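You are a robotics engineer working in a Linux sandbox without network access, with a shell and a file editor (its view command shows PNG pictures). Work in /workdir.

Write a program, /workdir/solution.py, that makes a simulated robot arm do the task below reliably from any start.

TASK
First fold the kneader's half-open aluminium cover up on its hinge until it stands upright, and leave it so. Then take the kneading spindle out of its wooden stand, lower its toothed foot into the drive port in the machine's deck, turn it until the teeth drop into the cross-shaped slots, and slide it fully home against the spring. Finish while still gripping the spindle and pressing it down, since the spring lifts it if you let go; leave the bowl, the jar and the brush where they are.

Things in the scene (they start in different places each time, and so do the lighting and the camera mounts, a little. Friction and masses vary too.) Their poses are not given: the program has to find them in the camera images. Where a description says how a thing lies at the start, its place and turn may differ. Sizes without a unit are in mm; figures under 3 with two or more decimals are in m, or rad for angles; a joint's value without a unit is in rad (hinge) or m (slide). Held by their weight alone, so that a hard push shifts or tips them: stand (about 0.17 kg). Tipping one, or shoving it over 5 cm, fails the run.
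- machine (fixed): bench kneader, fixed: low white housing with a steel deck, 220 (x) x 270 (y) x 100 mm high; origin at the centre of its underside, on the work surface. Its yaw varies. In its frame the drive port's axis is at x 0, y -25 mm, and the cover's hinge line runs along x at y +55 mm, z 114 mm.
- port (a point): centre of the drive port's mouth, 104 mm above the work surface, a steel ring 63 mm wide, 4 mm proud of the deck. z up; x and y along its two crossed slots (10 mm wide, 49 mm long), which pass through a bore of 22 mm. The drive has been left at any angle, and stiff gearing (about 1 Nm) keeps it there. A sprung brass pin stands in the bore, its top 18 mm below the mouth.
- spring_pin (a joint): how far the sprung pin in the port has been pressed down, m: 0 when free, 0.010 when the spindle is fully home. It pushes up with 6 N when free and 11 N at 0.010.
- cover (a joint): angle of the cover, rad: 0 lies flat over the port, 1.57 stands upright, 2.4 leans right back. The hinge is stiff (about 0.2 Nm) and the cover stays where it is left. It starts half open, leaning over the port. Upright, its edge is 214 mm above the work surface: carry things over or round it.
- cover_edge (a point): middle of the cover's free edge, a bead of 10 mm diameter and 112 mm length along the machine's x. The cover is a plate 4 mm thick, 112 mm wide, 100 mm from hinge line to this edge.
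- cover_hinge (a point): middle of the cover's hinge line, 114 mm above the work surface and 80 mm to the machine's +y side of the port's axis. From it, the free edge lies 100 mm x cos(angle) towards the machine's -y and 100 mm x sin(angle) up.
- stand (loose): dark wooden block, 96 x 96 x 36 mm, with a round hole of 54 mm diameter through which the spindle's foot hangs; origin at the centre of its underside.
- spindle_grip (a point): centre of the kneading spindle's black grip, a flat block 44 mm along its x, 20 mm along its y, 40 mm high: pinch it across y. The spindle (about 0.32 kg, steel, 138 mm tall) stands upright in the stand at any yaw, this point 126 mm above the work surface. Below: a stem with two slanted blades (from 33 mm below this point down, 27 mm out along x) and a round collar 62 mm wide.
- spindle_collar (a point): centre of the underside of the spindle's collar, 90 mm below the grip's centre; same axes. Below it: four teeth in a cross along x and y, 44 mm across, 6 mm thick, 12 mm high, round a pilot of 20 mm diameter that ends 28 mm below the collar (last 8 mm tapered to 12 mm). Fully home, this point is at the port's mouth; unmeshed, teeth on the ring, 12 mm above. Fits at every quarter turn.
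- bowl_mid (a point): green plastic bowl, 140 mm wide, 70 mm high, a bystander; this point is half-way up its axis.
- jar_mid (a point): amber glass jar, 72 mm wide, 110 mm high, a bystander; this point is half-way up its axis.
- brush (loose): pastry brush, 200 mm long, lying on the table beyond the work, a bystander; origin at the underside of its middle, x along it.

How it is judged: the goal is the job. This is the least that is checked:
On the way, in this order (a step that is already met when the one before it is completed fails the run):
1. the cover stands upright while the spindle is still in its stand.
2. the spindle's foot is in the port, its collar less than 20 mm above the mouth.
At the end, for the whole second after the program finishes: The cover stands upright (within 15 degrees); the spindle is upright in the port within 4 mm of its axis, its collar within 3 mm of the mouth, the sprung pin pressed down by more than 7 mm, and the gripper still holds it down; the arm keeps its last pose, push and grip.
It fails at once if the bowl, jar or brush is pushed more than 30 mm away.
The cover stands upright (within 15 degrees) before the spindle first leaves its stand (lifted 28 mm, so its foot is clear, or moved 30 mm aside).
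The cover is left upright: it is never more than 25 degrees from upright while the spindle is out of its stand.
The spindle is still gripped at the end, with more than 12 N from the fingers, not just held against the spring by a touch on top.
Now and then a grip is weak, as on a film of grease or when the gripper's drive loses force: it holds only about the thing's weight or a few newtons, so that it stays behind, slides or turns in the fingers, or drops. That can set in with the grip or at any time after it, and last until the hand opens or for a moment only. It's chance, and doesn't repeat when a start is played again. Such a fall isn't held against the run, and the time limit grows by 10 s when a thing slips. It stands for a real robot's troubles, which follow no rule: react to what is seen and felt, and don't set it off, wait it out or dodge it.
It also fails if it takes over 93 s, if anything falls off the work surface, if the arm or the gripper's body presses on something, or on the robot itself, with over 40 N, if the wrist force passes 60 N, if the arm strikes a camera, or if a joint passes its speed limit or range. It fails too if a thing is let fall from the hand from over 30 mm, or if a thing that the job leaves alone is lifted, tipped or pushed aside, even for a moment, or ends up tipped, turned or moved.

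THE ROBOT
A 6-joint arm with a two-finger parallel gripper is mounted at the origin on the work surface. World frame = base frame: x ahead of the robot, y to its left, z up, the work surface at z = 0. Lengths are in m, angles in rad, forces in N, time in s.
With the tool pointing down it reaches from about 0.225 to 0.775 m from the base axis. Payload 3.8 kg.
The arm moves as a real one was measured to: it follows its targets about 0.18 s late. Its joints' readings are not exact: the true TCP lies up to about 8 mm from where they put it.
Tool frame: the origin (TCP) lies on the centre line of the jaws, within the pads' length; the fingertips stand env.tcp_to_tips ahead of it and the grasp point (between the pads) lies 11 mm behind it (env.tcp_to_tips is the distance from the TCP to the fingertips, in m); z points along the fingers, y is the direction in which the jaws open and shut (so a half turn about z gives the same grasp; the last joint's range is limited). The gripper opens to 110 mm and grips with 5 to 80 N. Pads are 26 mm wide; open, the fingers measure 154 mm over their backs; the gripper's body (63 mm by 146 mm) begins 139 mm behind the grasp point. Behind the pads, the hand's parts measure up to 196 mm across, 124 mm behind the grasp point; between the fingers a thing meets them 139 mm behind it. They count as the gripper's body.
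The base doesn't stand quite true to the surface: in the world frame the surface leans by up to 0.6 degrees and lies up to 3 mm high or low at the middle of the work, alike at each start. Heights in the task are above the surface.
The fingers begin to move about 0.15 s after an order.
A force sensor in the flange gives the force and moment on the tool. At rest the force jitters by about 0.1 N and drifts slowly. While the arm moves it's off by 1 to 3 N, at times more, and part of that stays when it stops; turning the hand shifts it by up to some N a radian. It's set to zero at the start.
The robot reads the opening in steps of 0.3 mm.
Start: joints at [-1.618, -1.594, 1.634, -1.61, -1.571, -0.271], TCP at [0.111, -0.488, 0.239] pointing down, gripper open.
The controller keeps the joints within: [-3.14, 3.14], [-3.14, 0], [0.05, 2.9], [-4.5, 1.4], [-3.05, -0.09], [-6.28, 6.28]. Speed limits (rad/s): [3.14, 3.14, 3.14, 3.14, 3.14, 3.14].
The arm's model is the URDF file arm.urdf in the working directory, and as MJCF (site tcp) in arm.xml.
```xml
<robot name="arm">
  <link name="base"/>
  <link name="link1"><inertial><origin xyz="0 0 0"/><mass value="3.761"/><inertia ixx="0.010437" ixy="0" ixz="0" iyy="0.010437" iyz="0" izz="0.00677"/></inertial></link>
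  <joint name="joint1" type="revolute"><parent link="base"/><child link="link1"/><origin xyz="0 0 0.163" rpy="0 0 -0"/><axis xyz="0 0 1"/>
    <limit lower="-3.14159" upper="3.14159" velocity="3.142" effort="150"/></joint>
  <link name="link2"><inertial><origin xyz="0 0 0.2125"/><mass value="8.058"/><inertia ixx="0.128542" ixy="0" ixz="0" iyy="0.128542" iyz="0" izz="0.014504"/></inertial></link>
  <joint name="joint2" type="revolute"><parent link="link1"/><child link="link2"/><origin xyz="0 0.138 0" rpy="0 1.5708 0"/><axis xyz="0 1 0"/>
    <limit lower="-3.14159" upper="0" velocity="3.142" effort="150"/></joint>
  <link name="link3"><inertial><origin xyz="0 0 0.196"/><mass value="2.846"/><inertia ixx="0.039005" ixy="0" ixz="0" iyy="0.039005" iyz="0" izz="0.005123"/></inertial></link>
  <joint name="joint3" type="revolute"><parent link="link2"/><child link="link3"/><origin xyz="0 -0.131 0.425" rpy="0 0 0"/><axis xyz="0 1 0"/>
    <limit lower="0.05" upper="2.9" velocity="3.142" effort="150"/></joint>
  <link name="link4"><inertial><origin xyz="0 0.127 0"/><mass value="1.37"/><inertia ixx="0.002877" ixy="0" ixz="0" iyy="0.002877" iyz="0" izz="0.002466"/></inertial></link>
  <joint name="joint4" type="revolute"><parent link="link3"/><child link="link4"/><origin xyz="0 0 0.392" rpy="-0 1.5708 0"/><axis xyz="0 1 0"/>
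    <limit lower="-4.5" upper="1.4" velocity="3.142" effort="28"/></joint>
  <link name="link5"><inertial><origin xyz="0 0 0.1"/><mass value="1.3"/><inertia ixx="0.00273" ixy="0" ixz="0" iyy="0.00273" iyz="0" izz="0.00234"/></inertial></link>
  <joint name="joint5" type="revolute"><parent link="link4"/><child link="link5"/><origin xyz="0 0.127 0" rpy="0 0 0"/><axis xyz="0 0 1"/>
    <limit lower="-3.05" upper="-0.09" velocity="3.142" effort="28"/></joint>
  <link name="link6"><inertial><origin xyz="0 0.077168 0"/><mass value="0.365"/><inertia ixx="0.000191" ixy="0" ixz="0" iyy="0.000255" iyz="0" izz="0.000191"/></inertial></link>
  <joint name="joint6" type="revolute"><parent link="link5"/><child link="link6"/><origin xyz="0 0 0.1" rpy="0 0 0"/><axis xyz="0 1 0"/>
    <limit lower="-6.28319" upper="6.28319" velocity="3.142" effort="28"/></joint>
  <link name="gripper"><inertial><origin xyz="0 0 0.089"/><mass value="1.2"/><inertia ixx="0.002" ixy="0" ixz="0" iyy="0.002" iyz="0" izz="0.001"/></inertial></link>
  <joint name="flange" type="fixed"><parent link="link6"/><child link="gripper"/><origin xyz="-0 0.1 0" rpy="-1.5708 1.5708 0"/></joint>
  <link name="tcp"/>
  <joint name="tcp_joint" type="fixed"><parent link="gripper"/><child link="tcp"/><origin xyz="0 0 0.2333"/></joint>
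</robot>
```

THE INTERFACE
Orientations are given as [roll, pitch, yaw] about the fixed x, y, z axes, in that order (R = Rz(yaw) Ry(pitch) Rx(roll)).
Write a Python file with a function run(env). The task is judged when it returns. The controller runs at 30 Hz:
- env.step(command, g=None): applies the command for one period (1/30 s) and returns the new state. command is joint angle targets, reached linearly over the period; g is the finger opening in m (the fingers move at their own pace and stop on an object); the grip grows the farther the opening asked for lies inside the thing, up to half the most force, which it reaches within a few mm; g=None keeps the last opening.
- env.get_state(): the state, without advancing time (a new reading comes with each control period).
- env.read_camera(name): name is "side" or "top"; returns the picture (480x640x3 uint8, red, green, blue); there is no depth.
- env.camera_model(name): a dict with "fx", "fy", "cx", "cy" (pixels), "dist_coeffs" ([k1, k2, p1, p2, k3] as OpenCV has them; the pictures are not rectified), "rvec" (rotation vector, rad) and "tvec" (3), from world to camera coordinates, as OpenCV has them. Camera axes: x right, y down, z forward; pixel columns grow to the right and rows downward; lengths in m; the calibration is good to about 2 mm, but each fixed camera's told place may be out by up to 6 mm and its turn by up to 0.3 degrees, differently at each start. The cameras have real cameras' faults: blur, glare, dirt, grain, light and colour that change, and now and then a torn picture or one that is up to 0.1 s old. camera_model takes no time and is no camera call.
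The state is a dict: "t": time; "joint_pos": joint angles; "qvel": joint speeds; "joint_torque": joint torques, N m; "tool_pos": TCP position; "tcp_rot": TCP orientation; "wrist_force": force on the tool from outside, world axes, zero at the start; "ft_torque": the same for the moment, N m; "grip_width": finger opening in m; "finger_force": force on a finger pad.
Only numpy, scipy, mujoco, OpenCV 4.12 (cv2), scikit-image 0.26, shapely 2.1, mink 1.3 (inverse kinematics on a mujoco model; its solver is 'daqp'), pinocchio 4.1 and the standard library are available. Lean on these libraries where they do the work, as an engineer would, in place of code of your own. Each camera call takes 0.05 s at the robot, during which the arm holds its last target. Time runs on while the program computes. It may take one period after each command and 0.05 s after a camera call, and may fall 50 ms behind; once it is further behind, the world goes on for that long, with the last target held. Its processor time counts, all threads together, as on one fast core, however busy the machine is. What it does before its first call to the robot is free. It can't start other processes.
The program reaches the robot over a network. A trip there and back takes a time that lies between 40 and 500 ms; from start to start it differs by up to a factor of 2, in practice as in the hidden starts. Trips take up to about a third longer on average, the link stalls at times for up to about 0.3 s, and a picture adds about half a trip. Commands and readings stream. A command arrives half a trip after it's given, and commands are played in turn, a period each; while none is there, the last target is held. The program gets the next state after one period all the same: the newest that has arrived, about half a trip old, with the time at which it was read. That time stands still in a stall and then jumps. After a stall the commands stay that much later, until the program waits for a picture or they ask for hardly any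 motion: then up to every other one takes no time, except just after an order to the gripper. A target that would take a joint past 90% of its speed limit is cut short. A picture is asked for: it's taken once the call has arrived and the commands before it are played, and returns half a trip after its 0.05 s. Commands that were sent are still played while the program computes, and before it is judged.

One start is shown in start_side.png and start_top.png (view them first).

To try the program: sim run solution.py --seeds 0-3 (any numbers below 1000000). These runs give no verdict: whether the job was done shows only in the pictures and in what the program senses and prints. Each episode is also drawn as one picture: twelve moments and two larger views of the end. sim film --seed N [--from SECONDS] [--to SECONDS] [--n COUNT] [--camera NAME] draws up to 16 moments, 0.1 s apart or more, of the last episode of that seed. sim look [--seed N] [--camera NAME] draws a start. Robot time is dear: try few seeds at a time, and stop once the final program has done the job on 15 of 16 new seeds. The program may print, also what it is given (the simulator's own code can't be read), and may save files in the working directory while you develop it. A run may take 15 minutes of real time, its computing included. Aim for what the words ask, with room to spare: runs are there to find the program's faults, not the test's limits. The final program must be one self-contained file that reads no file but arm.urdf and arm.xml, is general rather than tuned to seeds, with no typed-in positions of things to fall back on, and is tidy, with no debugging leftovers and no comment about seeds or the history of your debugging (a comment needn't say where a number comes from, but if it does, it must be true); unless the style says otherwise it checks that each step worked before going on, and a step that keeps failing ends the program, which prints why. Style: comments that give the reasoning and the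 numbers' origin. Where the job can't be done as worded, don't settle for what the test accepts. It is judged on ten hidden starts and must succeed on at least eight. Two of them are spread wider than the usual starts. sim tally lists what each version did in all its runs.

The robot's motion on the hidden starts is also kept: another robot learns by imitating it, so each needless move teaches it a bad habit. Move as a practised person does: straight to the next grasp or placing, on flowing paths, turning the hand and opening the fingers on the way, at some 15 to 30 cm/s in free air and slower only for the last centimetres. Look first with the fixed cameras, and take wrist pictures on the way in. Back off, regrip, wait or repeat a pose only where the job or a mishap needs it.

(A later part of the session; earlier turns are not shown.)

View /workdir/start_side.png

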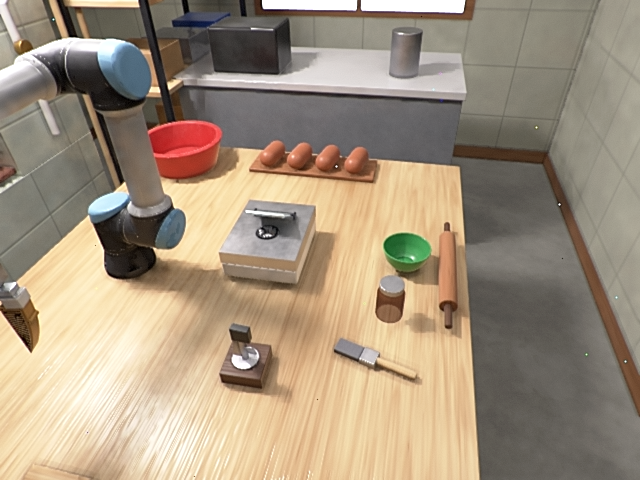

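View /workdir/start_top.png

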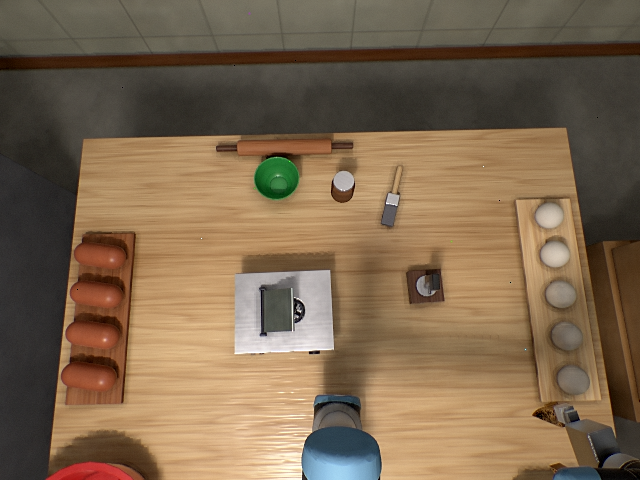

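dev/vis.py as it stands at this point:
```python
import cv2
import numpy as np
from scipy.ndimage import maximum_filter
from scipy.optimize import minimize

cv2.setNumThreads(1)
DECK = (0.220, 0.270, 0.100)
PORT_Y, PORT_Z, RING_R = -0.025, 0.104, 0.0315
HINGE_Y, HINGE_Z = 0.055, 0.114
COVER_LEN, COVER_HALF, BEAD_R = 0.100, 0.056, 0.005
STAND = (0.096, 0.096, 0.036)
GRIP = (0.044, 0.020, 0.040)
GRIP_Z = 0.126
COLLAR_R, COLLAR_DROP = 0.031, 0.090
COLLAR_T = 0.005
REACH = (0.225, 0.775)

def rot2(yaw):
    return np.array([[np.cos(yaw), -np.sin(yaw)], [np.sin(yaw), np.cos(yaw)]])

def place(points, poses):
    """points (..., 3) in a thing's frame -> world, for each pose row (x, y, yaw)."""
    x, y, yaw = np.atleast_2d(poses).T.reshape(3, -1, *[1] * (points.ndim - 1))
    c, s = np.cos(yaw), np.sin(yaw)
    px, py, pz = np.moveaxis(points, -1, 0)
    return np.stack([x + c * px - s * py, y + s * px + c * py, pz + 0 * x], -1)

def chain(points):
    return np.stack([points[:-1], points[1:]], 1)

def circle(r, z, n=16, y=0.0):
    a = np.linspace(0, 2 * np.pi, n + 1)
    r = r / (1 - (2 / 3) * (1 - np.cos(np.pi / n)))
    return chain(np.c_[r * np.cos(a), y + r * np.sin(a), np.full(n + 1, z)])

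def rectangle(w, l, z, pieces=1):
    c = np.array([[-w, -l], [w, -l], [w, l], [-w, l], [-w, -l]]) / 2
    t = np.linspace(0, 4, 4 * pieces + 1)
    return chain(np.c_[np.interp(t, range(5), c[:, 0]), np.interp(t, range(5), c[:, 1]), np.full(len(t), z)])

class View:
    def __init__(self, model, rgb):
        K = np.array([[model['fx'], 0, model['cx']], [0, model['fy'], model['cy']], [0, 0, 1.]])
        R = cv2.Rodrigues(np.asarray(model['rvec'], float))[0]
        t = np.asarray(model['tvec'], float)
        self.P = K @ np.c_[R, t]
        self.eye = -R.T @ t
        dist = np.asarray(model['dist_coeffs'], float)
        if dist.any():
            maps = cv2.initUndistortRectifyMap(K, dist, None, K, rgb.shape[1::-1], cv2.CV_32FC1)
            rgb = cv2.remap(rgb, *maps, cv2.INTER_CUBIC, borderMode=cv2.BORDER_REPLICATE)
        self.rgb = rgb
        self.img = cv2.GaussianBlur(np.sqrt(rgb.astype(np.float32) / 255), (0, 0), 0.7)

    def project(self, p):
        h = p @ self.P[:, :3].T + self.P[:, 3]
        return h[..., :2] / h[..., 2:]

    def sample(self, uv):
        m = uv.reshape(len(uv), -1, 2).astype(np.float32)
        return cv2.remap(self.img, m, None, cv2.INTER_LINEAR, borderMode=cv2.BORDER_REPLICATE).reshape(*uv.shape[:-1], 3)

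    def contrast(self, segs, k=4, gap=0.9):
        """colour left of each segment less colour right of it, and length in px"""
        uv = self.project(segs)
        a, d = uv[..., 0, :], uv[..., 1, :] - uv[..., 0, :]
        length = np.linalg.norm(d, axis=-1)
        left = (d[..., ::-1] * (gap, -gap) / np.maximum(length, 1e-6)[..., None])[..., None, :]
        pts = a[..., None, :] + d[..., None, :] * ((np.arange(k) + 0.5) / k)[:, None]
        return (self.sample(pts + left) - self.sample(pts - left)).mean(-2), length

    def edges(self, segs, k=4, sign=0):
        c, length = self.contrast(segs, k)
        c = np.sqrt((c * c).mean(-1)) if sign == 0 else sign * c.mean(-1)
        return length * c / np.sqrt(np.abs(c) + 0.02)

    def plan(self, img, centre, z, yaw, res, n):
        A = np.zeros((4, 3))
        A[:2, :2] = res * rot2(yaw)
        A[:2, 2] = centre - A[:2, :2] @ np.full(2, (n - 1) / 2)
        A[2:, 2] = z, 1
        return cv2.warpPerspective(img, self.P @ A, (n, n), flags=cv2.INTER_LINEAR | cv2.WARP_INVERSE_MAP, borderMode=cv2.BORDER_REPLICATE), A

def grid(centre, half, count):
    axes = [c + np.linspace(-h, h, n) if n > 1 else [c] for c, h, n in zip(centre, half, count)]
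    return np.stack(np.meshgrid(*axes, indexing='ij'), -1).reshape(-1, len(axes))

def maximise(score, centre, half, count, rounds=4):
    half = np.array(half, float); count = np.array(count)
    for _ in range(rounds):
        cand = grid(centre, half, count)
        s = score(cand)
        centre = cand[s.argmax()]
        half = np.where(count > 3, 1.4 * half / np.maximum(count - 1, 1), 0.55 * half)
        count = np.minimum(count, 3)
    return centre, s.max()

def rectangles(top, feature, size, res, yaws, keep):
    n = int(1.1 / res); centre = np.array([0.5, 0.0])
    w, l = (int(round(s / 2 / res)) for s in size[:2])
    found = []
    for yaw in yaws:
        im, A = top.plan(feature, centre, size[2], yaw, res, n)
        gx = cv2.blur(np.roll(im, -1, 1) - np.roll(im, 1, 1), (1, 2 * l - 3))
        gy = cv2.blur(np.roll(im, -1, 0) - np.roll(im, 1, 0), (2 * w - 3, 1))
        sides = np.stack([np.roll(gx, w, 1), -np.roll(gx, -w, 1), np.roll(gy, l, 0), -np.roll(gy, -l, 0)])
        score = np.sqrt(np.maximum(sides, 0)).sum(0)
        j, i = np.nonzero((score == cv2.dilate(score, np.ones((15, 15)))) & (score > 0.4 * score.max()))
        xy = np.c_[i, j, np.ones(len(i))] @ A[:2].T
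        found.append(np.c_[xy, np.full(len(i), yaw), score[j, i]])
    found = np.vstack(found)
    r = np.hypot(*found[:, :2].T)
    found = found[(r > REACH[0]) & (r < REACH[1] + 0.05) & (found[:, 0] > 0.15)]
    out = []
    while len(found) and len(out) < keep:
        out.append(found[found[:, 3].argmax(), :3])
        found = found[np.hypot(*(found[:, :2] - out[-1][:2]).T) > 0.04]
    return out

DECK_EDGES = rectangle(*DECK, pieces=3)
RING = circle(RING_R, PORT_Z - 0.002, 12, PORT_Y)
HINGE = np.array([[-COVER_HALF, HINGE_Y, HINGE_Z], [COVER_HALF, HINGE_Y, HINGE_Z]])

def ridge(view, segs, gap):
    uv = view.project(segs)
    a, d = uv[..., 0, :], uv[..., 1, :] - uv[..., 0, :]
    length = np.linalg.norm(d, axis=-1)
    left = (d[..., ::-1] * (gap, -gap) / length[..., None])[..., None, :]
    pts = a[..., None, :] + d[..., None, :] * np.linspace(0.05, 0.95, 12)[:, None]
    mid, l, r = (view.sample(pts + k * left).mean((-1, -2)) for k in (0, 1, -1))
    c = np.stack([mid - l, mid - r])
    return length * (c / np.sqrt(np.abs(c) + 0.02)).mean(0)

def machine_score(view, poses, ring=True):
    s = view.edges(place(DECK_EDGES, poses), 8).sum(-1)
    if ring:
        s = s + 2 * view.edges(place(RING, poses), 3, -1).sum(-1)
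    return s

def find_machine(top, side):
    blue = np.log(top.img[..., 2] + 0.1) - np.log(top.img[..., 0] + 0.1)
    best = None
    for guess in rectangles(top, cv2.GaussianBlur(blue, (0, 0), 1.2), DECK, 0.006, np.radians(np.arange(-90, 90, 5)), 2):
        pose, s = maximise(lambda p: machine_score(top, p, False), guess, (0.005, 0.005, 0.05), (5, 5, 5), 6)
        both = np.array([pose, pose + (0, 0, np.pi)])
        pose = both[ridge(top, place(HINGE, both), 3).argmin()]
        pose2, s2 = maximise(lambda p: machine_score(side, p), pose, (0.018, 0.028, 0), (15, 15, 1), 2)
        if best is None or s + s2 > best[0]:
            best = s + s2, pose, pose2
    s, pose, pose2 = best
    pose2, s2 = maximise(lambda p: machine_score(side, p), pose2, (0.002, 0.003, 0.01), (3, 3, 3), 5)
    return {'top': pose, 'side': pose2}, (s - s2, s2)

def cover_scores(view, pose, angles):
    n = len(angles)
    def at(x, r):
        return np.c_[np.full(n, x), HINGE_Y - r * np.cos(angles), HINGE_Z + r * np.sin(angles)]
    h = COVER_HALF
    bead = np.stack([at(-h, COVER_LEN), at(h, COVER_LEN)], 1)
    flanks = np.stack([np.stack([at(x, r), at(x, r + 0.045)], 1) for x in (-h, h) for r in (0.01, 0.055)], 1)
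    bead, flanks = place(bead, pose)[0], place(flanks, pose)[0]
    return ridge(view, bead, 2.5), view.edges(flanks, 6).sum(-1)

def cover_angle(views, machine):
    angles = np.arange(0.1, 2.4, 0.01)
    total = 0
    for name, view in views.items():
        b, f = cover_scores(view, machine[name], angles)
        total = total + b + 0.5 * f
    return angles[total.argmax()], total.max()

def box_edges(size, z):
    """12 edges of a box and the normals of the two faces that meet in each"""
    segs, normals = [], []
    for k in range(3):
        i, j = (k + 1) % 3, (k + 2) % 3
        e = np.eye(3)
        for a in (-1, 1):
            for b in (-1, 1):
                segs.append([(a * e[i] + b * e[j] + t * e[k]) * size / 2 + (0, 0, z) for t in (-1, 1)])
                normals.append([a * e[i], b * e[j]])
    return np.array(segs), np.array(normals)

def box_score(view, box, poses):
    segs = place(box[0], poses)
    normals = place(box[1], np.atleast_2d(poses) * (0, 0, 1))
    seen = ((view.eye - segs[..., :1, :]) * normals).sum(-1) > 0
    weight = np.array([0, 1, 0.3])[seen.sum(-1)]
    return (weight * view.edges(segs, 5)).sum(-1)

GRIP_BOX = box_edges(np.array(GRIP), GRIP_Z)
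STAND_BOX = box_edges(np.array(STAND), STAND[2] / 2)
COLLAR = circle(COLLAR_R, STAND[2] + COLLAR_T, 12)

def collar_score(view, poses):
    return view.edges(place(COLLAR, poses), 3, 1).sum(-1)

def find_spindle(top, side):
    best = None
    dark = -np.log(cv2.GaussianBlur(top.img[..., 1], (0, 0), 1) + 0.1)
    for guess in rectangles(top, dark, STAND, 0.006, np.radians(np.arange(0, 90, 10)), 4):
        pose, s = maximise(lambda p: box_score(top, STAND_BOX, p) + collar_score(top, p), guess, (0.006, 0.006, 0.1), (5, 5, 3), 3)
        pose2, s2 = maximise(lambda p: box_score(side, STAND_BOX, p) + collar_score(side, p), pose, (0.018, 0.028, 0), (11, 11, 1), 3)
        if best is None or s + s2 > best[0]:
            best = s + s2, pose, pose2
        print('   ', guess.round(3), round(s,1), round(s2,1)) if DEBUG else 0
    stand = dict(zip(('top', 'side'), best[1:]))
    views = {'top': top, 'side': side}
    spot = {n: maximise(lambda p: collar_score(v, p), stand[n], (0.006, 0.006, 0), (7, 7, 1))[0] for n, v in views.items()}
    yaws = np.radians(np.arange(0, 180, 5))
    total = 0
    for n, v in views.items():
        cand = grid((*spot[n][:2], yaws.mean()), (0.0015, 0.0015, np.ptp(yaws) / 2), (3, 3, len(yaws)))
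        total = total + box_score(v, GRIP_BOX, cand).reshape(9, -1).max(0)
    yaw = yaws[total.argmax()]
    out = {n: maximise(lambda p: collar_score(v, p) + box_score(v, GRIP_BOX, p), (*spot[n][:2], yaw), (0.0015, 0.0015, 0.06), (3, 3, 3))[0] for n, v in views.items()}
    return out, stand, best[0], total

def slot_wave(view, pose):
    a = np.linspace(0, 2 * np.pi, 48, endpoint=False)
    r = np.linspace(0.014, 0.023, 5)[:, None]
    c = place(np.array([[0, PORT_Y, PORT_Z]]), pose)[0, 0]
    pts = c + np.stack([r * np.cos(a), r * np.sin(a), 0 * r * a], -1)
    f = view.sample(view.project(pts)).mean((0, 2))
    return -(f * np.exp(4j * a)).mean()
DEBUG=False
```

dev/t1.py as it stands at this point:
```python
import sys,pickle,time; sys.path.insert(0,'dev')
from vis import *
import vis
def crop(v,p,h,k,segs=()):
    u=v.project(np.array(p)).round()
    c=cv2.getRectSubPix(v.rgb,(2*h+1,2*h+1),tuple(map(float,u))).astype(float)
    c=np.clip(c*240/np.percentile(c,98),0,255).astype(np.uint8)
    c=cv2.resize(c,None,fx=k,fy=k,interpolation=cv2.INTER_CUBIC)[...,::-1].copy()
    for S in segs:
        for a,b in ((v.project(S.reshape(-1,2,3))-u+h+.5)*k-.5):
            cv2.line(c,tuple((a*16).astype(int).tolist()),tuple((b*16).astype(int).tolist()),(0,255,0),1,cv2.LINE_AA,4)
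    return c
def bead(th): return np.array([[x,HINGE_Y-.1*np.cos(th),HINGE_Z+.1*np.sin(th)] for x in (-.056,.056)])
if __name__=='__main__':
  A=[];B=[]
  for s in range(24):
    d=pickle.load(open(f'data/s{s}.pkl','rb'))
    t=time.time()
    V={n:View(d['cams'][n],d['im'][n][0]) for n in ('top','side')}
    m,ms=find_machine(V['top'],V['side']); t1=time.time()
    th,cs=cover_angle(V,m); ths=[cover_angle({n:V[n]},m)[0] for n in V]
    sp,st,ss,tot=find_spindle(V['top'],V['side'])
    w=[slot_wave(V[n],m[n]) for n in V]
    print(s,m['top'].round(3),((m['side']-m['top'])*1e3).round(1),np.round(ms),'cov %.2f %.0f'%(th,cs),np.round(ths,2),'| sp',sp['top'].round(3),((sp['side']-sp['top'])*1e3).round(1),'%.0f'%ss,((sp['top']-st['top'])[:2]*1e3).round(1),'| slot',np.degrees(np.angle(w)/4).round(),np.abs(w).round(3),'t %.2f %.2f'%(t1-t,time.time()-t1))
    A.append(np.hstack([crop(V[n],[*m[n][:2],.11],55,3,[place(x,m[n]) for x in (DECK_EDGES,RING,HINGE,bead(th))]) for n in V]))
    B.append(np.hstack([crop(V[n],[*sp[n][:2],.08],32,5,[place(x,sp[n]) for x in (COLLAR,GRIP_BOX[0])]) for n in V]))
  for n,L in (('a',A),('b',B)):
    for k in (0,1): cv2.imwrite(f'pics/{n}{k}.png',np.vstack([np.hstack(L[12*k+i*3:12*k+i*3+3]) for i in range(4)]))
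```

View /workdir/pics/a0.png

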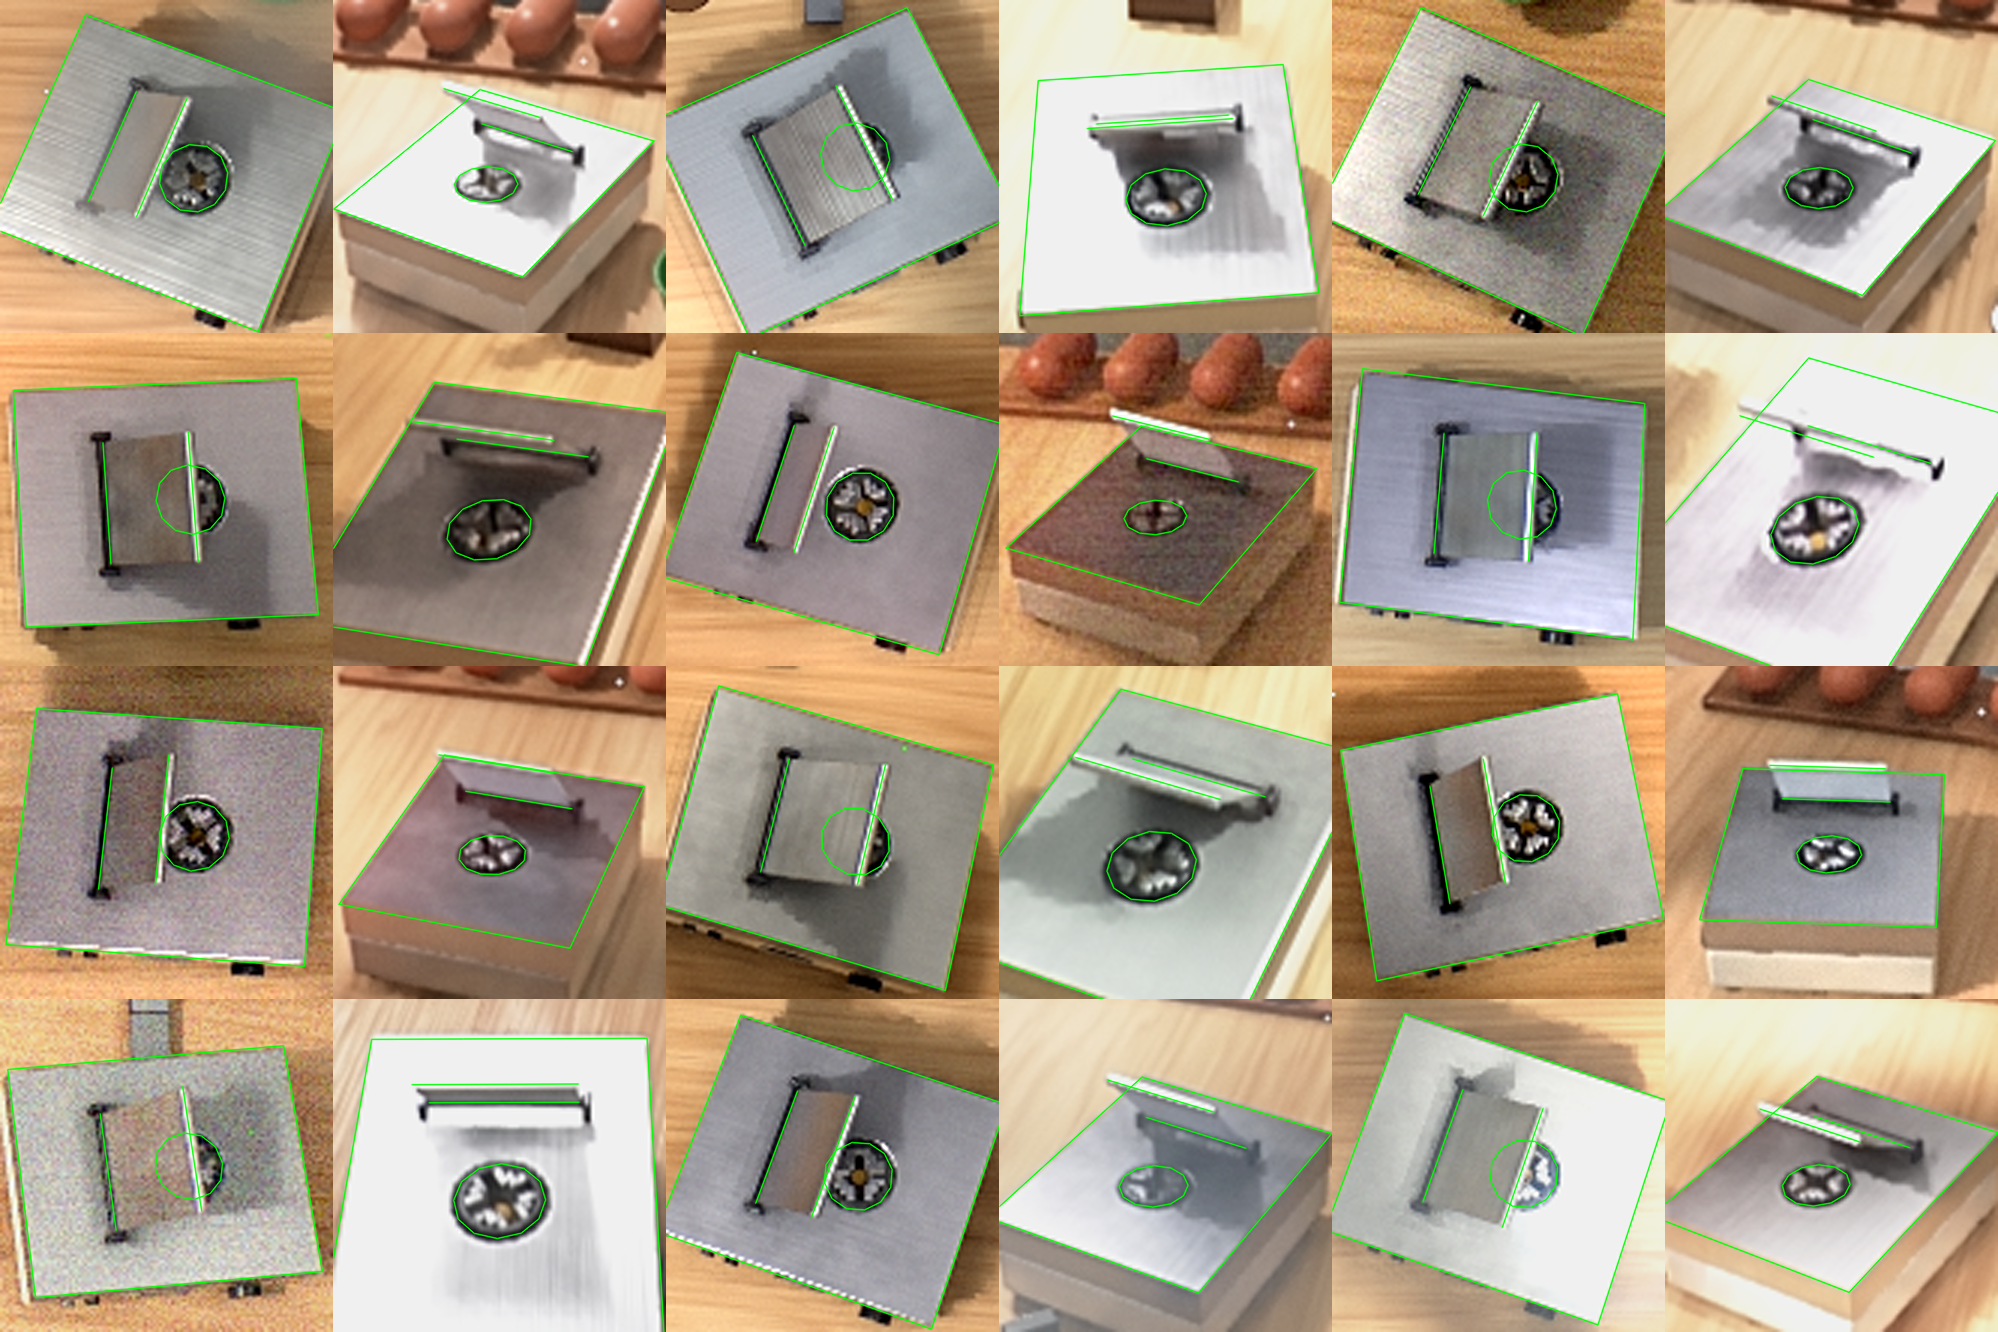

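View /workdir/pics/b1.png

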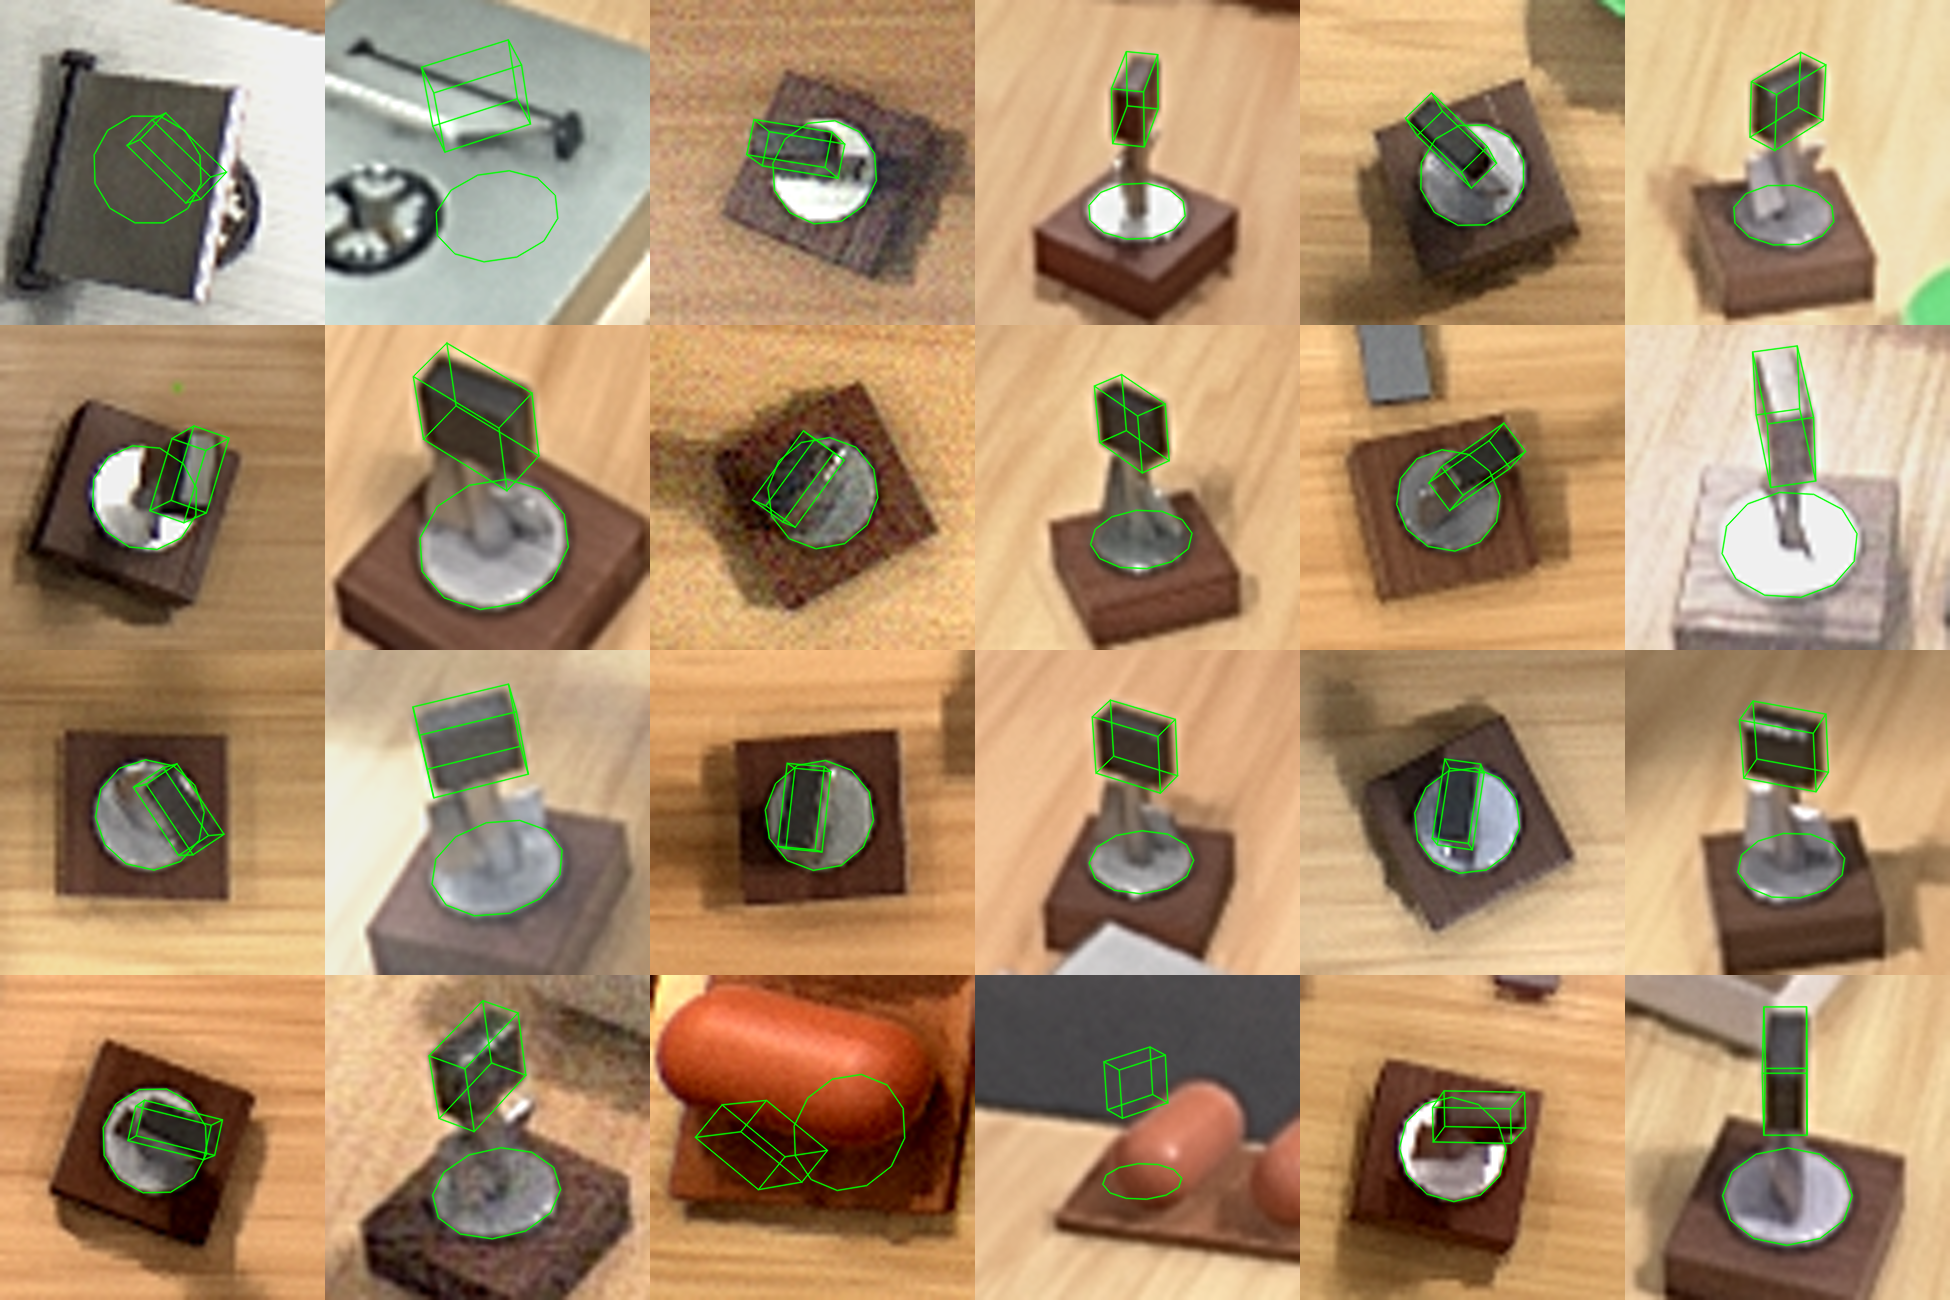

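```bash
cd /workdir; python - <<'E'
s=open('dev/vis.py').read()
s=s.replace("def rectangles(top, feature, size, res, yaws, keep):","def rectangles(top, feature, size, res, yaws, keep, away=None):")
s=s.replace("(score > 0.4 * score.max())","(score > 0.2 * score.max())")
s=s.replace("    out = []\n","    if away is not None:\n        found = found[np.hypot(*(found[:, :2] - away[:2]).T) > 0.15]\n    out = []\n")
s=s.replace("def find_spindle(top, side):","def find_spindle(top, side, machine):").replace("np.arange(0, 90, 10)), 4)","np.arange(0, 90, 10)), 8, machine['top'])")
open('dev/vis.py','w').write(s)
s=open('dev/t1.py').read().replace("find_spindle(V['top'],V['side'])","find_spindle(V['top'],V['side'],m)")
open('dev/t1.py','w').write(s)
E
python - <<'E'
import sys,pickle; sys.path.insert(0,'dev')
import vis; from vis import *
vis.DEBUG=True
for s in (12,22,11):
    d=pickle.load(open(f'data/s{s}.pkl','rb'))
    V={n:View(d['cams'][n],d['im'][n][0]) for n in ('top','side')}
    m,ms=find_machine(V['top'],V['side']);print(s);find_spindle(V['top'],V['side'],m)
E
cat > dev/mot.py <<'E'
import mink, mujoco, os, pickle
from scipy.spatial.transform import Rotation
DT = 1 / 30
class Arm:
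    def __init__(self, env):
        self.env = env
        self.config = mink.Configuration(mujoco.MjModel.from_xml_path('arm.xml'))
        self.task = mink.FrameTask('tcp', 'site', 1.0, 1.0)
        self.state = env.get_state()
        self.config.update(np.array(self.state['joint_pos']))
        self.pose = np.r_[self.state['tool_pos'], self.state['tcp_rot'][2]]
        self.log=[]
    def step(self, pose, g=None):
        self.pose = np.array(pose, float)
        rot = mink.SO3.from_rpy_radians(np.pi, 0, pose[3])
        self.task.set_target(mink.SE3.from_rotation_and_translation(rot, self.pose[:3]))
        for _ in range(2):
            self.config.integrate_inplace(mink.solve_ik(self.config, [self.task], DT, 'daqp', 1e-8), DT)
        s=self.state = self.env.step(self.config.q.copy(), g)
        self.log.append(np.r_[s['t'],self.pose,s['tool_pos'],s['tcp_rot'][2],s['wrist_force'],s['ft_torque'],s['grip_width'],s['finger_force']])
        return self.state
    def path(self, legs, smooth=0.5):
        poses = np.array([self.pose] + [p for p, _ in legs])
        d = np.diff(poses, axis=0)
        t = np.r_[0, np.cumsum(np.maximum(np.linalg.norm(d[:, :3], axis=1) / [v for _, v in legs], np.abs(d[:, 3]) / 1.3) + 1e-6)]
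        window = np.hanning(int(smooth / DT) + 2)[1:-1]
        ticks = np.arange(1 - len(window), t[-1] / DT + len(window)) * DT
        return np.stack([np.convolve(np.interp(ticks, t, c), window / window.sum(), 'valid') for c in poses.T], 1)
    def move(self, legs, g=None, smooth=0.5):
        for p in self.path(legs, smooth): self.step(p, g)
    def hold(self, T, g=None):
        for _ in range(int(T/DT)): self.step(self.pose, g)
def nearest(a, ref, period): return ref + (a - ref + period / 2) % period - period / 2
E
cat > dev/ex1.py <<'E'
def run(env):
    rec={'cams':{n:env.camera_model(n) for n in ('side','top')},'shots':[]}
    arm=Arm(env)
    def look(tag):
        im={n:env.read_camera(n) for n in ('top','side')}
        rec['shots'].append((tag,im,arm.pose.copy(),env.get_state()))
        return {n:View(rec['cams'][n],im[n]) for n in im}
    try:
        V=look('start')
        m,_=find_machine(V['top'],V['side']); th,_=cover_angle(V,m); sp=find_spindle(V['top'],V['side'],m)[0]
        M=.65*m['top']+.35*m['side']; S=.65*sp['top']+.35*sp['side']; rec.update(m=m,sp=sp)
        print(M,th,S,env.get_state()['t'])
        yaw=nearest(M[2],arm.pose[3]+1.0,np.pi)
        def at(th,gap=0,dz=0):
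            p=place(np.array([[0,HINGE_Y-.1*np.cos(th)-BEAD_R-gap+.055,HINGE_Z+.1*np.sin(th)-.014+dz]]),M)[0,0]
            return np.r_[p,yaw]
        over=at(th,.022); over[2]=.245
        gy=nearest(S[2],yaw,np.pi)
        legs=[(over,.3),(at(th,.022),.15),(at(th),.08)]+[(at(a),.08) for a in np.linspace(th,np.pi/2,8)[1:]]
        arm.move(legs,.11)
        arm.move([(at(np.pi/2,.012,.05),.15),(np.r_[S[:2],.25,gy],.3),(np.r_[S[:2],.17,gy],.2)],.11)
        arm.hold(.3,.07)
        V=look('pre'); print('cover',[cover_angle({n:V[n]},m) for n in V])
        arm.move([(np.r_[S[:2],GRIP_Z-.011,gy],.1)],.07); arm.hold(.3)
        look('around')
        arm.hold(1.2,0.0); look('held')
        P=place(np.array([[0,PORT_Y,PORT_Z]]),M)[0,0]
        z0=GRIP_Z-.011-STAND[2]+PORT_Z
        py=nearest(np.angle(slot_wave(V['side'],m['side']))/4+.35,gy,np.pi/2)
        arm.move([(np.r_[S[:2],.2,gy],.15)]);arm.hold(.3);look('lifted')
        arm.move([(np.r_[S[:2],.35,gy],.3),(np.r_[P[:2],.35,py],.3),(np.r_[P[:2],z0+.042,py],.2)]); arm.hold(.4)
        look('hover'); arm.hold(.4)
        f0=np.mean([l[9:12] for l in arm.log[-8:]],0)
        while arm.pose[2]>z0 and np.linalg.norm(arm.state['wrist_force']-f0)<6:
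            arm.step(arm.pose-[0,0,.004*DT,0])
        arm.hold(1); print('stop',arm.pose[2]-z0,arm.state['wrist_force']-f0); look('contact')
    finally:
        rec['log']=np.array(arm.log)
        pickle.dump(rec,open('/workdir/data/run_%.5f.pkl'%abs(rec['cams']['top']['tvec'][1]),'wb'))
E
cat dev/vis.py dev/mot.py dev/ex1.py > dev/ex.py; sim run dev/ex.py --seeds 0-2; ls data pics
```

```text
12
    [0.313 0.683 1.047] 13.9 16.5
    [0.231 0.628 1.222] 23.9 16.7
    [ 0.484 -0.015  0.175] 30.5 19.8
    [0.53  0.28  1.047] 59.7 60.9
    [0.411 0.626 1.047] 15.0 12.7
    [ 0.256 -0.176  1.396] 38.1 22.6
    [ 0.797 -0.114  1.222] 29.6 21.9
    [ 0.443 -0.665  0.873] 30.2 22.5
22
    [0.202 0.638 1.222] 20.1 20.8
    [0.425 0.625 1.047] 21.7 19.1
    [0.313 0.683 1.047] 11.6 16.1
    [0.186 0.567 1.396] 17.5 14.4
    [0.271 0.611 1.047] 24.5 14.9
    [0.341 0.595 0.873] 9.3 16.1
    [0.54  0.617 0.873] 24.5 18.9
    [0.809 0.151 0.349] 33.3 26.8
11
    [0.225 0.63  1.222] 21.2 17.7
    [ 0.432 -0.286  1.047] 47.4 81.4
    [0.313 0.683 1.047] 13.9 18.0
    [0.278 0.617 1.222] 11.4 14.1
    [0.535 0.621 0.873] 14.8 16.5
    [0.203 0.564 1.396] 16.4 8.8
    [0.396 0.635 1.047] 10.9 12.1
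    [ 0.737 -0.016  1.222] 35.8 17.1
seed 0: ran (35.22 s, 0.18 s of it while the program computed)
  peaks (forces smoothed over 0.04 s; joint_speed as a share of its limit): {'wrist_N': 12.08, 'joint_speed': 0.34}
  printed:
    [ 0.52144884  0.23756129 -0.34104221] 0.8599999999999995 [ 0.58992221 -0.18282605  1.37131953] 0.9333
    cover [(np.float64(1.4899999999999993), np.float64(13.017126599942321)), (np.float64(1.5499999999999994), np.float64(17.80798838343197))]
    stop -4.135580766728708e-15 [-0.1704394  -0.12746509  0.33627427]
seed 1: ran (28.15 s, 0.13 s of it while the program computed)
  peaks (forces smoothed over 0.04 s; joint_speed as a share of its limit): {'wrist_N': 15.54, 'joint_speed': 0.49}
  printed:
    [ 0.52691693 -0.12297911  0.31864269] 0.6899999999999997 [0.42179504 0.24621585 2.57861717] 0.7583
    cover [(np.float64(1.5399999999999994), np.float64(13.674534861197923)), (np.float64(1.5999999999999994), np.float64(23.060906925816454))]
    stop 0.018133333333330975 [5.60790935 1.75663914 1.11987504]
seed 2: ran (30.15 s, 0.13 s of it while the program computed)
  peaks (forces smoothed over 0.04 s; joint_speed as a share of its limit): {'wrist_N': 17.98, 'joint_speed': 0.27}
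  printed:
    [ 0.53871477  0.12739422 -0.28849964] 0.7599999999999997 [ 0.61803266 -0.15700172  2.68666897] 0.725
    cover [(np.float64(1.5499999999999994), np.float64(20.7120812554396)), (np.float64(0.7199999999999996), np.float64(6.250157799679719))]
    stop 0.009999999999996845 [-5.99062323  3.88776757 19.71729132]
seed 0 drawn, picture: /workdir/pics/film_27_0.png
seed 1 drawn, picture: /workdir/pics/film_27_1.png
seed 2 drawn, picture: /workdir/pics/film_27_2.png
3 run
data:
run_0.60202.pkl
run_0.60316.pkl
run_0.60586.pkl
s0.pkl
s1.pkl
s10.pkl
s11.pkl
s12.pkl
s13.pkl
s14.pkl
s15.pkl
s16.pkl
s17.pkl
s18.pkl
s19.pkl
s2.pkl
s20.pkl
s21.pkl
s22.pkl
s23.pkl
s3.pkl
s4.pkl
s5.pkl
s6.pkl
s7.pkl
s8.pkl
s9.pkl

pics:
a.png
a0.png
a1.png
b.png
b0.png
b1.png
film_27_0.png
film_27_1.png
film_27_2.png
look_1.png
look_10.png
look_11.png
look_2.png
look_3.png
look_4.png
look_5.png
look_6.png
look_7.png
look_8.png
look_9.png
m1.png
m2.png
m_side.png
m_top.png
```

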